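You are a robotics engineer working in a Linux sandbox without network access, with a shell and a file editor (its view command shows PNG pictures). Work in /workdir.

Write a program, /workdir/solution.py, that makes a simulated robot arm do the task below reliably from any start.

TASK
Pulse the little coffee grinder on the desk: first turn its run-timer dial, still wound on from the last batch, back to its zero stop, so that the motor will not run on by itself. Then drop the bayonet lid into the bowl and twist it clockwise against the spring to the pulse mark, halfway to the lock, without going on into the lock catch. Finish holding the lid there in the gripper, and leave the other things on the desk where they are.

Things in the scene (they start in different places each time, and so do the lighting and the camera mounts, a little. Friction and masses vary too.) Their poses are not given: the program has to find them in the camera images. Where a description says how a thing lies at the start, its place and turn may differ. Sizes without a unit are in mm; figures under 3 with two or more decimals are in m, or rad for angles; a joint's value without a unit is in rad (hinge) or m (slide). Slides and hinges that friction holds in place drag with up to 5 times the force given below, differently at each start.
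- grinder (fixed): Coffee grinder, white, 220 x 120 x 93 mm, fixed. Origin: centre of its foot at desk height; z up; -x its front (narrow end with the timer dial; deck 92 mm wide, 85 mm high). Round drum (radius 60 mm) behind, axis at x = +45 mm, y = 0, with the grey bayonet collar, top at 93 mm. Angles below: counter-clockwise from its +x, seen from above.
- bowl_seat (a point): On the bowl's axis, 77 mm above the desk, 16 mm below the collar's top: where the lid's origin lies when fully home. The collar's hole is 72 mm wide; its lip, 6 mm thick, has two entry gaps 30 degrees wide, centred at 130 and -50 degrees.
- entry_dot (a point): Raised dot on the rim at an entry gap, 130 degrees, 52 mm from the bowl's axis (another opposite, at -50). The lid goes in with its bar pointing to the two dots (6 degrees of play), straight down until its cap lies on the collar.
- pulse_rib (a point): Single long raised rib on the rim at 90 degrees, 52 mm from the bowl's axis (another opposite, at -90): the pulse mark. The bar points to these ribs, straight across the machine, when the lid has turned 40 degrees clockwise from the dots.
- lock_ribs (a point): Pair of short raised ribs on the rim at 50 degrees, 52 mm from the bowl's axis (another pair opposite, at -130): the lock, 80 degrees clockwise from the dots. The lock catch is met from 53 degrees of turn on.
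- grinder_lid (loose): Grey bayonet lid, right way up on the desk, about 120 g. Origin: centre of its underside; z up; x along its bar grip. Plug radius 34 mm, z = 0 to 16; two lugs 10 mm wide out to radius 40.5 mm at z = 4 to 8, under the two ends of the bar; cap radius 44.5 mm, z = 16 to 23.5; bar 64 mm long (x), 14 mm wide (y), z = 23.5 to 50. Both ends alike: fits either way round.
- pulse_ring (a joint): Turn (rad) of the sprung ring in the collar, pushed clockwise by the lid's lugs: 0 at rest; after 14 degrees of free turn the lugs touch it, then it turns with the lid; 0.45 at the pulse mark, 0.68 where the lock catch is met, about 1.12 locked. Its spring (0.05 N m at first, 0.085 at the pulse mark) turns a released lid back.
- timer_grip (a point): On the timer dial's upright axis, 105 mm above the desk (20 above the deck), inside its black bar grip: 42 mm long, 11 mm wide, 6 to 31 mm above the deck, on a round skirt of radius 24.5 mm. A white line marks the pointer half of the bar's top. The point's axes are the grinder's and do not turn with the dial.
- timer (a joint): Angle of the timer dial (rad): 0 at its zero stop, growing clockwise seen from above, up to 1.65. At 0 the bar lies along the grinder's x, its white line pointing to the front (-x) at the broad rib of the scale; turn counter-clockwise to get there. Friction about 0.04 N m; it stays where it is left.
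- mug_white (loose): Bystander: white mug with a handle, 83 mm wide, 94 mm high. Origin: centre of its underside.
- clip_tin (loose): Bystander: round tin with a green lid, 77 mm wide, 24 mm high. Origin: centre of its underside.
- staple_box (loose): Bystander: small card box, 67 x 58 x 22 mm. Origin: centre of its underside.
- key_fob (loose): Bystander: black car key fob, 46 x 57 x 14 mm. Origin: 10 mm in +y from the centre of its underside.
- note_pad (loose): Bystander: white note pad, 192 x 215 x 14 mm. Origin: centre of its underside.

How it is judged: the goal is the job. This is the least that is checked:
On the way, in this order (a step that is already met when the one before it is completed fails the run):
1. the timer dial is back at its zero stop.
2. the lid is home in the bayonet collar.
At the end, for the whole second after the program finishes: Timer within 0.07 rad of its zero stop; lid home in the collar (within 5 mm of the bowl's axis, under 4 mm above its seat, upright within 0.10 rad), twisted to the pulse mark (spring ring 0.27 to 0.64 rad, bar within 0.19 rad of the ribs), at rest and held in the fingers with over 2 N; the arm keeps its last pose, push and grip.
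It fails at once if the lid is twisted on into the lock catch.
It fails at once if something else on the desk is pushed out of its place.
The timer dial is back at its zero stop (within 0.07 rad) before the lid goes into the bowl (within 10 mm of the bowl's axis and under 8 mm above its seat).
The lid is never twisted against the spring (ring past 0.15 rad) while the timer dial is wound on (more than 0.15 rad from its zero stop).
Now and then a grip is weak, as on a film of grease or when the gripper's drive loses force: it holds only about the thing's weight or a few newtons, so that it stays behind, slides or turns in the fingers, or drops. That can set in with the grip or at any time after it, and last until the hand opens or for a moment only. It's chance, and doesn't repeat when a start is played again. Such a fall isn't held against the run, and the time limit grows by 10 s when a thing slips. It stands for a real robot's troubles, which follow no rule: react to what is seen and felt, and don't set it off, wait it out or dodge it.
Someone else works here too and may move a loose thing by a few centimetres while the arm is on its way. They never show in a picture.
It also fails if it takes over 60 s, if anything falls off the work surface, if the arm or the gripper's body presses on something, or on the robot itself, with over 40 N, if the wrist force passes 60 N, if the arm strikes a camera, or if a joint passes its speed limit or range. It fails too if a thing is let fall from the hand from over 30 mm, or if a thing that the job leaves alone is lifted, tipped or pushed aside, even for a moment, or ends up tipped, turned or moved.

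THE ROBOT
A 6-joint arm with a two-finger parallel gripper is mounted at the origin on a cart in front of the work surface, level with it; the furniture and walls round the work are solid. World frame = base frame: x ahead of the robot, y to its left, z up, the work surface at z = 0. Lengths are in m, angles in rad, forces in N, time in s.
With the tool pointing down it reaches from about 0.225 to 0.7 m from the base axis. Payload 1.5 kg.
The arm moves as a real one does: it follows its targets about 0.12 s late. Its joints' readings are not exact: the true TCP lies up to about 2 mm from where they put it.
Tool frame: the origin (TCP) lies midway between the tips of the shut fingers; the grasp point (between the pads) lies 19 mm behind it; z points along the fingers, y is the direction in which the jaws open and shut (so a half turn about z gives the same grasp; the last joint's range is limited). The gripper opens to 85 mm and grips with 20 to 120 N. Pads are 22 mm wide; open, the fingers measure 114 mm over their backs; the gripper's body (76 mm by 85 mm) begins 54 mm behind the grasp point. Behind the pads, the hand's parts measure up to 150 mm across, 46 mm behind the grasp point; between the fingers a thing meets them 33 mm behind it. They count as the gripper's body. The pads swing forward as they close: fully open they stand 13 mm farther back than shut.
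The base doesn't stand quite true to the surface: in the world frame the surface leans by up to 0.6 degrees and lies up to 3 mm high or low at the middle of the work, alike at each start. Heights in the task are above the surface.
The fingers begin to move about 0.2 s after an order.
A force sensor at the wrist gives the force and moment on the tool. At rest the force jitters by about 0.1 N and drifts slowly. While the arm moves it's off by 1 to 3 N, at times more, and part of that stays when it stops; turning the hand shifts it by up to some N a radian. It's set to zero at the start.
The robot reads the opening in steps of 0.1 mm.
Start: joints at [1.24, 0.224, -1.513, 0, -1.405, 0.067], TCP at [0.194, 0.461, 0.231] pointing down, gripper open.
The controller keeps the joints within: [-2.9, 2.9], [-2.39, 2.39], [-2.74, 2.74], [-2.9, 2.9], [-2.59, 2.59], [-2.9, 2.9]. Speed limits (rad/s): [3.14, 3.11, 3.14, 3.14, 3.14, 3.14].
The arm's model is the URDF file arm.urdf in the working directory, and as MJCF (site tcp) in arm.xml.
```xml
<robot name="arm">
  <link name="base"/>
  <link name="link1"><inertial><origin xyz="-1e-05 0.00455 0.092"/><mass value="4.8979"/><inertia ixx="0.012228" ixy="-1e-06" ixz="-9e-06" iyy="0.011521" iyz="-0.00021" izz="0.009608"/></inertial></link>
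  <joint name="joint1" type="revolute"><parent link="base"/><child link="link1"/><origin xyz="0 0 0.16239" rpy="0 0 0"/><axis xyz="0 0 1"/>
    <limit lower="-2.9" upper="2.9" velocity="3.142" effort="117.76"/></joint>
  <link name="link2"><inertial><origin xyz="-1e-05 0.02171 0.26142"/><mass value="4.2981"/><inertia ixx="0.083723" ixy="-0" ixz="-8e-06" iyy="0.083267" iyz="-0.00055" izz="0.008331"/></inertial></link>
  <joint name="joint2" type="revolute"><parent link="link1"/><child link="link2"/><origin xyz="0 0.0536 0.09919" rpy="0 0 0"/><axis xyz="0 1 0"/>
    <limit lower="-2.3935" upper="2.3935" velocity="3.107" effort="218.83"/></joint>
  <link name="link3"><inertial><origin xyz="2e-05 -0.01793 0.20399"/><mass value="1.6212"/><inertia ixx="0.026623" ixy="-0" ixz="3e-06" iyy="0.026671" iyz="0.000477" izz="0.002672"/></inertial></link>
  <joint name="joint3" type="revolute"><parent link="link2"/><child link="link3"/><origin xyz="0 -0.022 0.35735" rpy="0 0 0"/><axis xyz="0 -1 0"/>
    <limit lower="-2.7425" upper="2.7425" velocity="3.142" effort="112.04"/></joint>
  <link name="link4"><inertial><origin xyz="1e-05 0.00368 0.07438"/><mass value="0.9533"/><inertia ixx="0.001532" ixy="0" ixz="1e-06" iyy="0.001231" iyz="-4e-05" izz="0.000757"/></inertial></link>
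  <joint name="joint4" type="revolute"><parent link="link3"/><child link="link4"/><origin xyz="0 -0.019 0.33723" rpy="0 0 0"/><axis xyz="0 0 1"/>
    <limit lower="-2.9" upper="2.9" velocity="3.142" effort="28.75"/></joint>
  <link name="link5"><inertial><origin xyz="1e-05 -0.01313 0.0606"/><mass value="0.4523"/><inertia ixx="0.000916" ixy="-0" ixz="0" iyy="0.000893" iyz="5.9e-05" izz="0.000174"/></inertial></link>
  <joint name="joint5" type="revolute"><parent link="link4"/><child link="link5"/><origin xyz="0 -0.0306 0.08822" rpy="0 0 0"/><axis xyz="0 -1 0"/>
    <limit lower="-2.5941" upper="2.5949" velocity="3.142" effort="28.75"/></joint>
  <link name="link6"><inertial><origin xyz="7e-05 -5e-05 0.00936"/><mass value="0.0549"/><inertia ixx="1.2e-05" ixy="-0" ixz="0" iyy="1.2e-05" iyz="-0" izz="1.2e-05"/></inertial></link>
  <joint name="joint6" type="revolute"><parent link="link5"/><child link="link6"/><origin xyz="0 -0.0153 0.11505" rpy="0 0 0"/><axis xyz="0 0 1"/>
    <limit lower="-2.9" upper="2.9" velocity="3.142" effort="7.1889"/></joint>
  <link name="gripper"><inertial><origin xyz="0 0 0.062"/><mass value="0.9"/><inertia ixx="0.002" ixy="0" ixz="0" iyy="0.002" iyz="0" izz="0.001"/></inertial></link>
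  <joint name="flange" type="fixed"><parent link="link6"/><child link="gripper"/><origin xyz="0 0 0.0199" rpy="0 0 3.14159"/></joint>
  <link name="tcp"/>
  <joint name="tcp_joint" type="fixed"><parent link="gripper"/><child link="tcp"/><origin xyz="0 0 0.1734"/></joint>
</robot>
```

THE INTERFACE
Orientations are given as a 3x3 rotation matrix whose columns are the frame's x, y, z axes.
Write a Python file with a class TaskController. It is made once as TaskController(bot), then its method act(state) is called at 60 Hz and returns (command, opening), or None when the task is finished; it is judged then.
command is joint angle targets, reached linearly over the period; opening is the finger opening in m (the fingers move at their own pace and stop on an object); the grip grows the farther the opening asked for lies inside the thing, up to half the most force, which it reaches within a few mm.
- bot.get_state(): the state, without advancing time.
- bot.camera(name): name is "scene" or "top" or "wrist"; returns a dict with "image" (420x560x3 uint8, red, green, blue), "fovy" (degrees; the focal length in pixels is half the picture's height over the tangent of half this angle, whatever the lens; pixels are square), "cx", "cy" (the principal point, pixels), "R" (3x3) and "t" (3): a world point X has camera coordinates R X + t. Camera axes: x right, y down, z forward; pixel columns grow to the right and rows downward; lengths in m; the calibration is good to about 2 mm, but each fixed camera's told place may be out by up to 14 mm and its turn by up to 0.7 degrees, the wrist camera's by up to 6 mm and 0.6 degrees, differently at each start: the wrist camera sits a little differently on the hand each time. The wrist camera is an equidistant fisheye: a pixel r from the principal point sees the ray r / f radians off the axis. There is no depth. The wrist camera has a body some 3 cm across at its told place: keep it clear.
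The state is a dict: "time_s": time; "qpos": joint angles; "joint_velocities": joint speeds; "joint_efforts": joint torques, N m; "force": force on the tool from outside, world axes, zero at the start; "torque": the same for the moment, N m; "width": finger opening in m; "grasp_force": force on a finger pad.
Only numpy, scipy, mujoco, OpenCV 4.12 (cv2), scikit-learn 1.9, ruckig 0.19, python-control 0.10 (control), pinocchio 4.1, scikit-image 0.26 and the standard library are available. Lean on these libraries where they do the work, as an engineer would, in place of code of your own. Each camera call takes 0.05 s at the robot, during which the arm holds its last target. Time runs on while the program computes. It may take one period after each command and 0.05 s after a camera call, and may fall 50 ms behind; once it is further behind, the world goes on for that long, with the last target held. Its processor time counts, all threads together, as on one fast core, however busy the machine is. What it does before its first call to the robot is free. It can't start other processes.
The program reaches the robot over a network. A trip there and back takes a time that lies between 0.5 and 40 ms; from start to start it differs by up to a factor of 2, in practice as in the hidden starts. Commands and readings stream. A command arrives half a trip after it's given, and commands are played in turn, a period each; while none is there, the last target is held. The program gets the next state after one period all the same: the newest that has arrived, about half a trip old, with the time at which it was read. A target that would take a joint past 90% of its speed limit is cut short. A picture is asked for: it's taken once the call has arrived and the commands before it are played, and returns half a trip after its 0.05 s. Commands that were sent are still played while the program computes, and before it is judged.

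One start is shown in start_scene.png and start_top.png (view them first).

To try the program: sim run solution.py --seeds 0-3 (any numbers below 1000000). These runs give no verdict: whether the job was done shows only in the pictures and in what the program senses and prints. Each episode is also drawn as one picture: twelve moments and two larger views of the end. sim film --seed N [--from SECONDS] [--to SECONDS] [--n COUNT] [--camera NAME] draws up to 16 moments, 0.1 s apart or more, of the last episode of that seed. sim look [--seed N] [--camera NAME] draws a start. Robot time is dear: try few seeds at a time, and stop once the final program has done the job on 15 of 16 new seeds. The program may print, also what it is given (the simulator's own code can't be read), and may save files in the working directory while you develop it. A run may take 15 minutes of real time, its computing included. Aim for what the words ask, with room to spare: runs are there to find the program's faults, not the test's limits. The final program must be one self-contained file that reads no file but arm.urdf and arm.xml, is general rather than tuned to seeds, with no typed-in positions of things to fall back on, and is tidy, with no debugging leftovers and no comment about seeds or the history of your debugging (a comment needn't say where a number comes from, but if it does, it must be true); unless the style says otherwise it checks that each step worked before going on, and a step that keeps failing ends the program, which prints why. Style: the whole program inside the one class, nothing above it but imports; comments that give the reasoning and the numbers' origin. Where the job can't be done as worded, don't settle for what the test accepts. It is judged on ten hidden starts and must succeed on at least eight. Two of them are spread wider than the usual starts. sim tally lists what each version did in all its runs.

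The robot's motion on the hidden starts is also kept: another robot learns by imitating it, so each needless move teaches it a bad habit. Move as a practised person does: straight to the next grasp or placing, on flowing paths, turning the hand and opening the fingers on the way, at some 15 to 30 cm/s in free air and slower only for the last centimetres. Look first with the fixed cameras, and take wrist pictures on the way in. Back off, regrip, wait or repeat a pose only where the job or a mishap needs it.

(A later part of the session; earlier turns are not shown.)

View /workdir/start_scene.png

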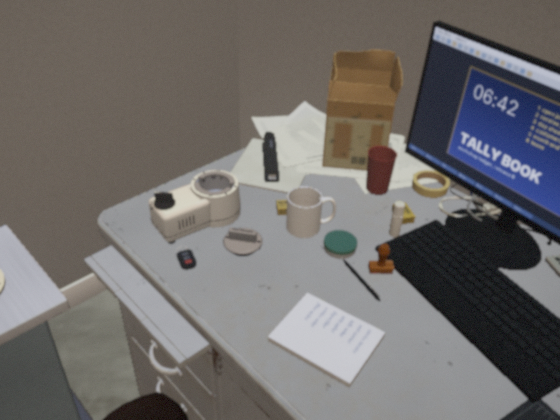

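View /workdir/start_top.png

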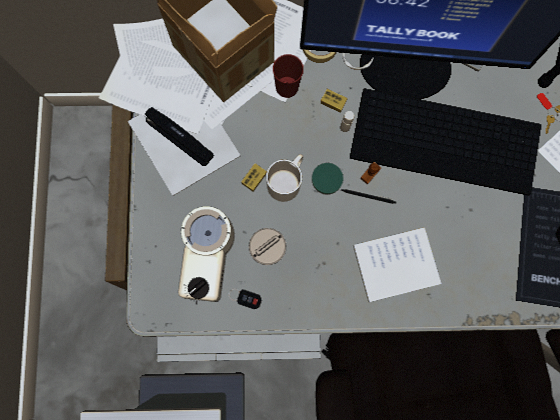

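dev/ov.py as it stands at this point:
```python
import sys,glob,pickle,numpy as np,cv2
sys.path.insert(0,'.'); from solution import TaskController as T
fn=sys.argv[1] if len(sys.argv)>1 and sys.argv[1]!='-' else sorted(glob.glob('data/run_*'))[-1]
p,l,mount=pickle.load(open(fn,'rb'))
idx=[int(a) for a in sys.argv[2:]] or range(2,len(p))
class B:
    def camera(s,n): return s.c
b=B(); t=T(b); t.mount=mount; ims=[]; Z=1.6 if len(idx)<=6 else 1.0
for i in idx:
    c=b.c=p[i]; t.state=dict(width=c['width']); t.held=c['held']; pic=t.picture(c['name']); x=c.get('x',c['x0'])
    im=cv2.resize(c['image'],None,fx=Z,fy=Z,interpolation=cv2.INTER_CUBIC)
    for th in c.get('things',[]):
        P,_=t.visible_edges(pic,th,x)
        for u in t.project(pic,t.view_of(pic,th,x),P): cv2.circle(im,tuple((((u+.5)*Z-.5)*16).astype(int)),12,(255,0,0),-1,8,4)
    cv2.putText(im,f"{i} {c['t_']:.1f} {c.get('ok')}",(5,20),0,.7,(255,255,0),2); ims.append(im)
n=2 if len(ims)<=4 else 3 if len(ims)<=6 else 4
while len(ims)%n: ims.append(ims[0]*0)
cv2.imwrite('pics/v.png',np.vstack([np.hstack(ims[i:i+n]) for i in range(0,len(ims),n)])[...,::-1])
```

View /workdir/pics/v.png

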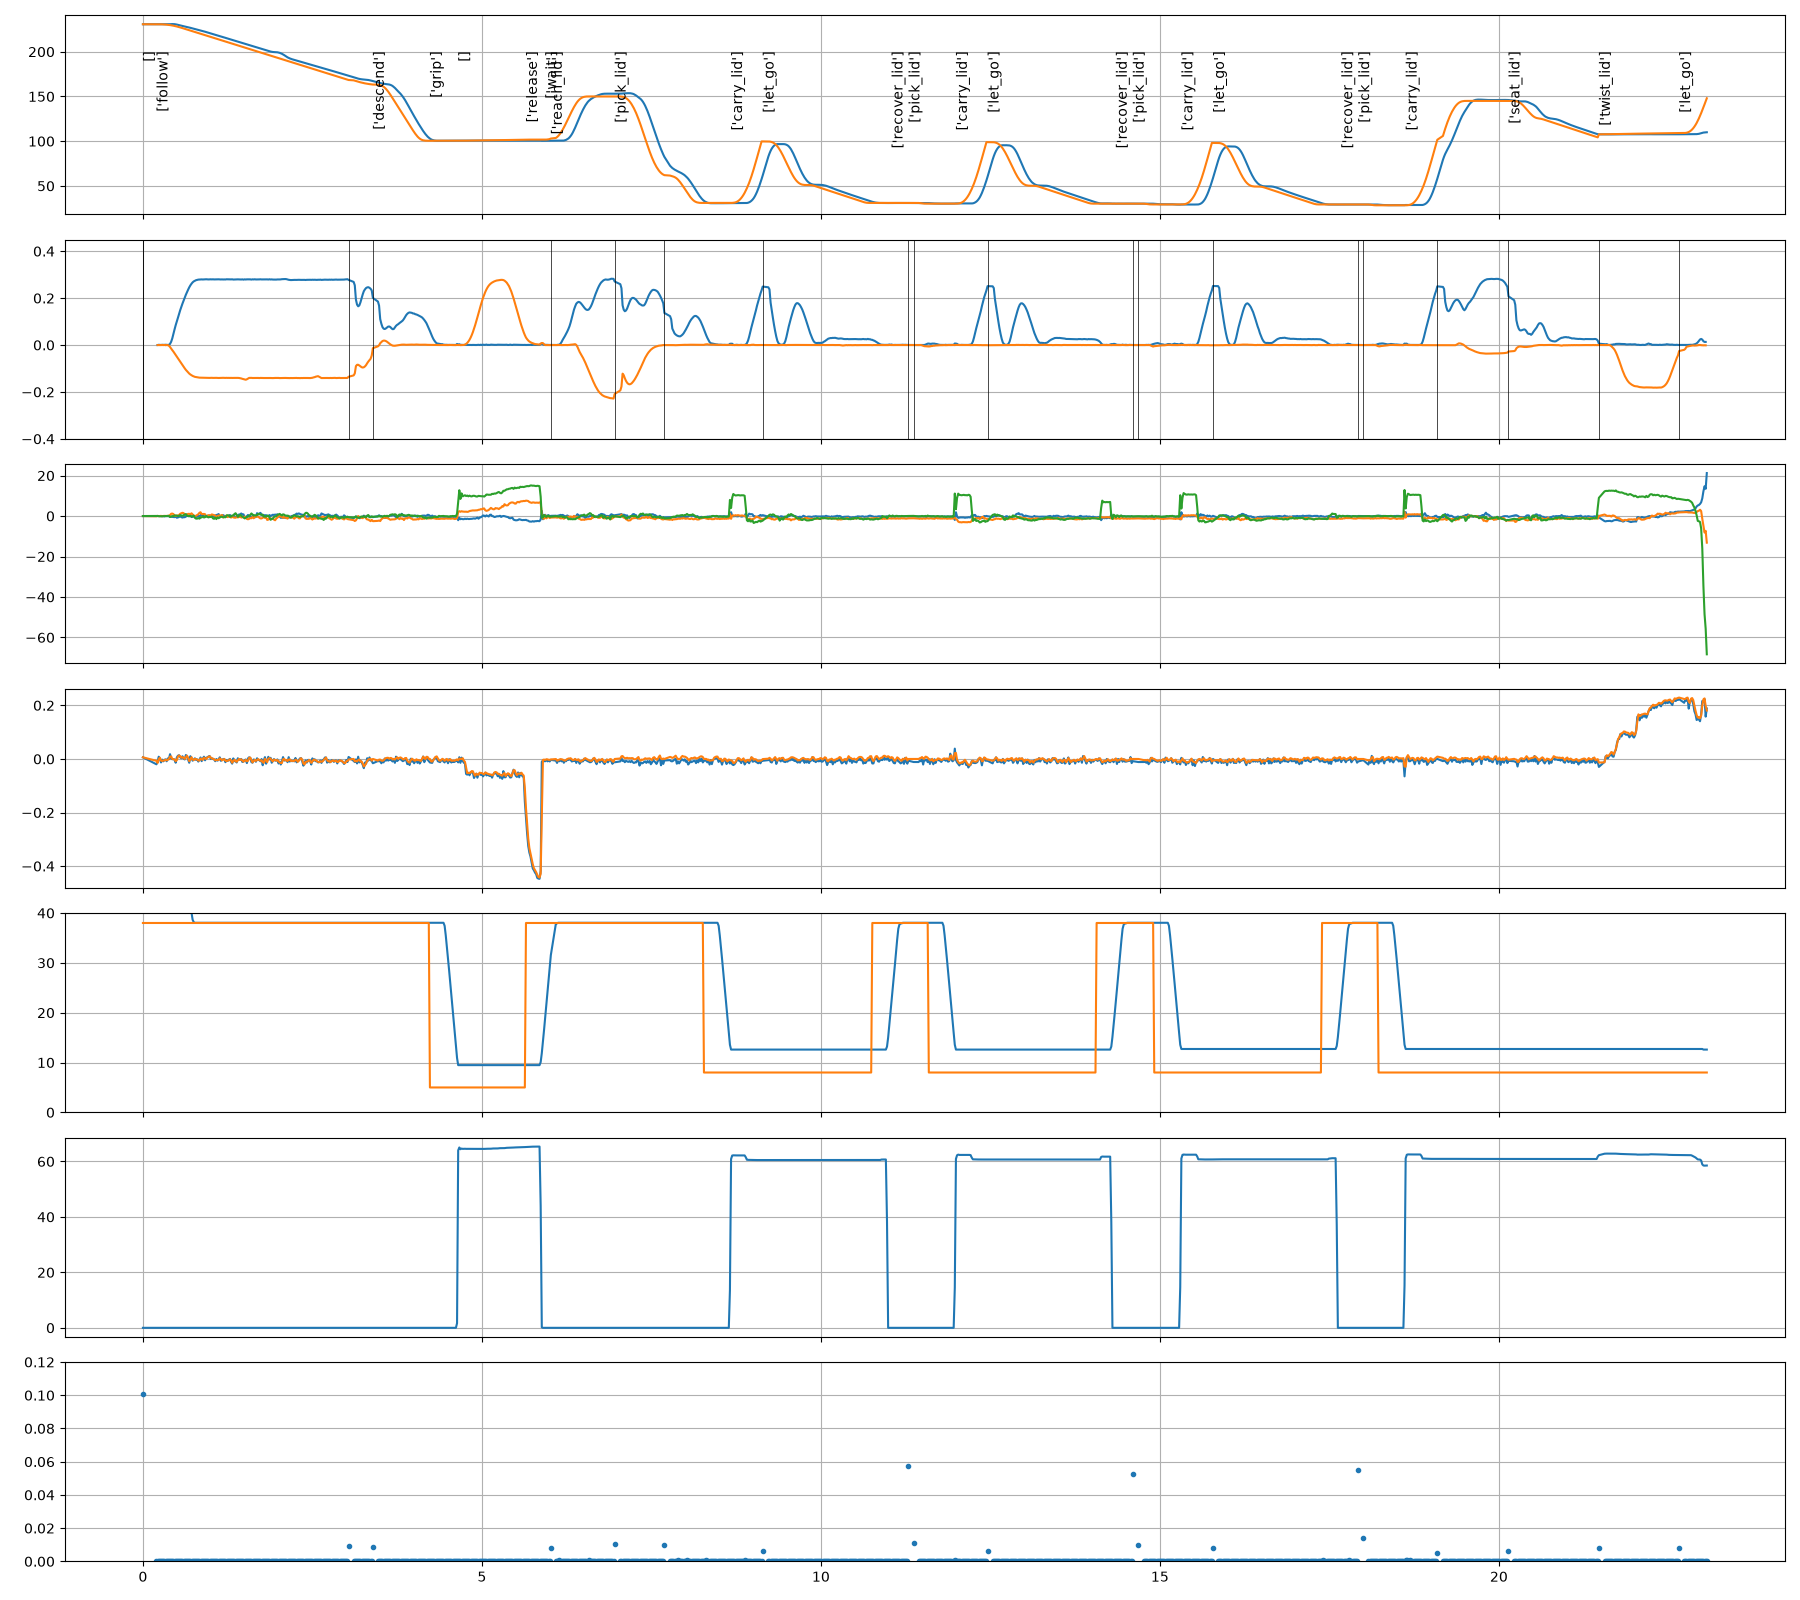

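```bash
cd /workdir; python dev/ov.py data/run_1799219766816238577.pkl 2 3 4 10; cp pics/v.png pics/v2.png;  python dev/ov.py data/run_1799219766892495791.pkl 6 7 17 19
```

View /workdir/pics/v2.png

View /workdir/pics/v.png

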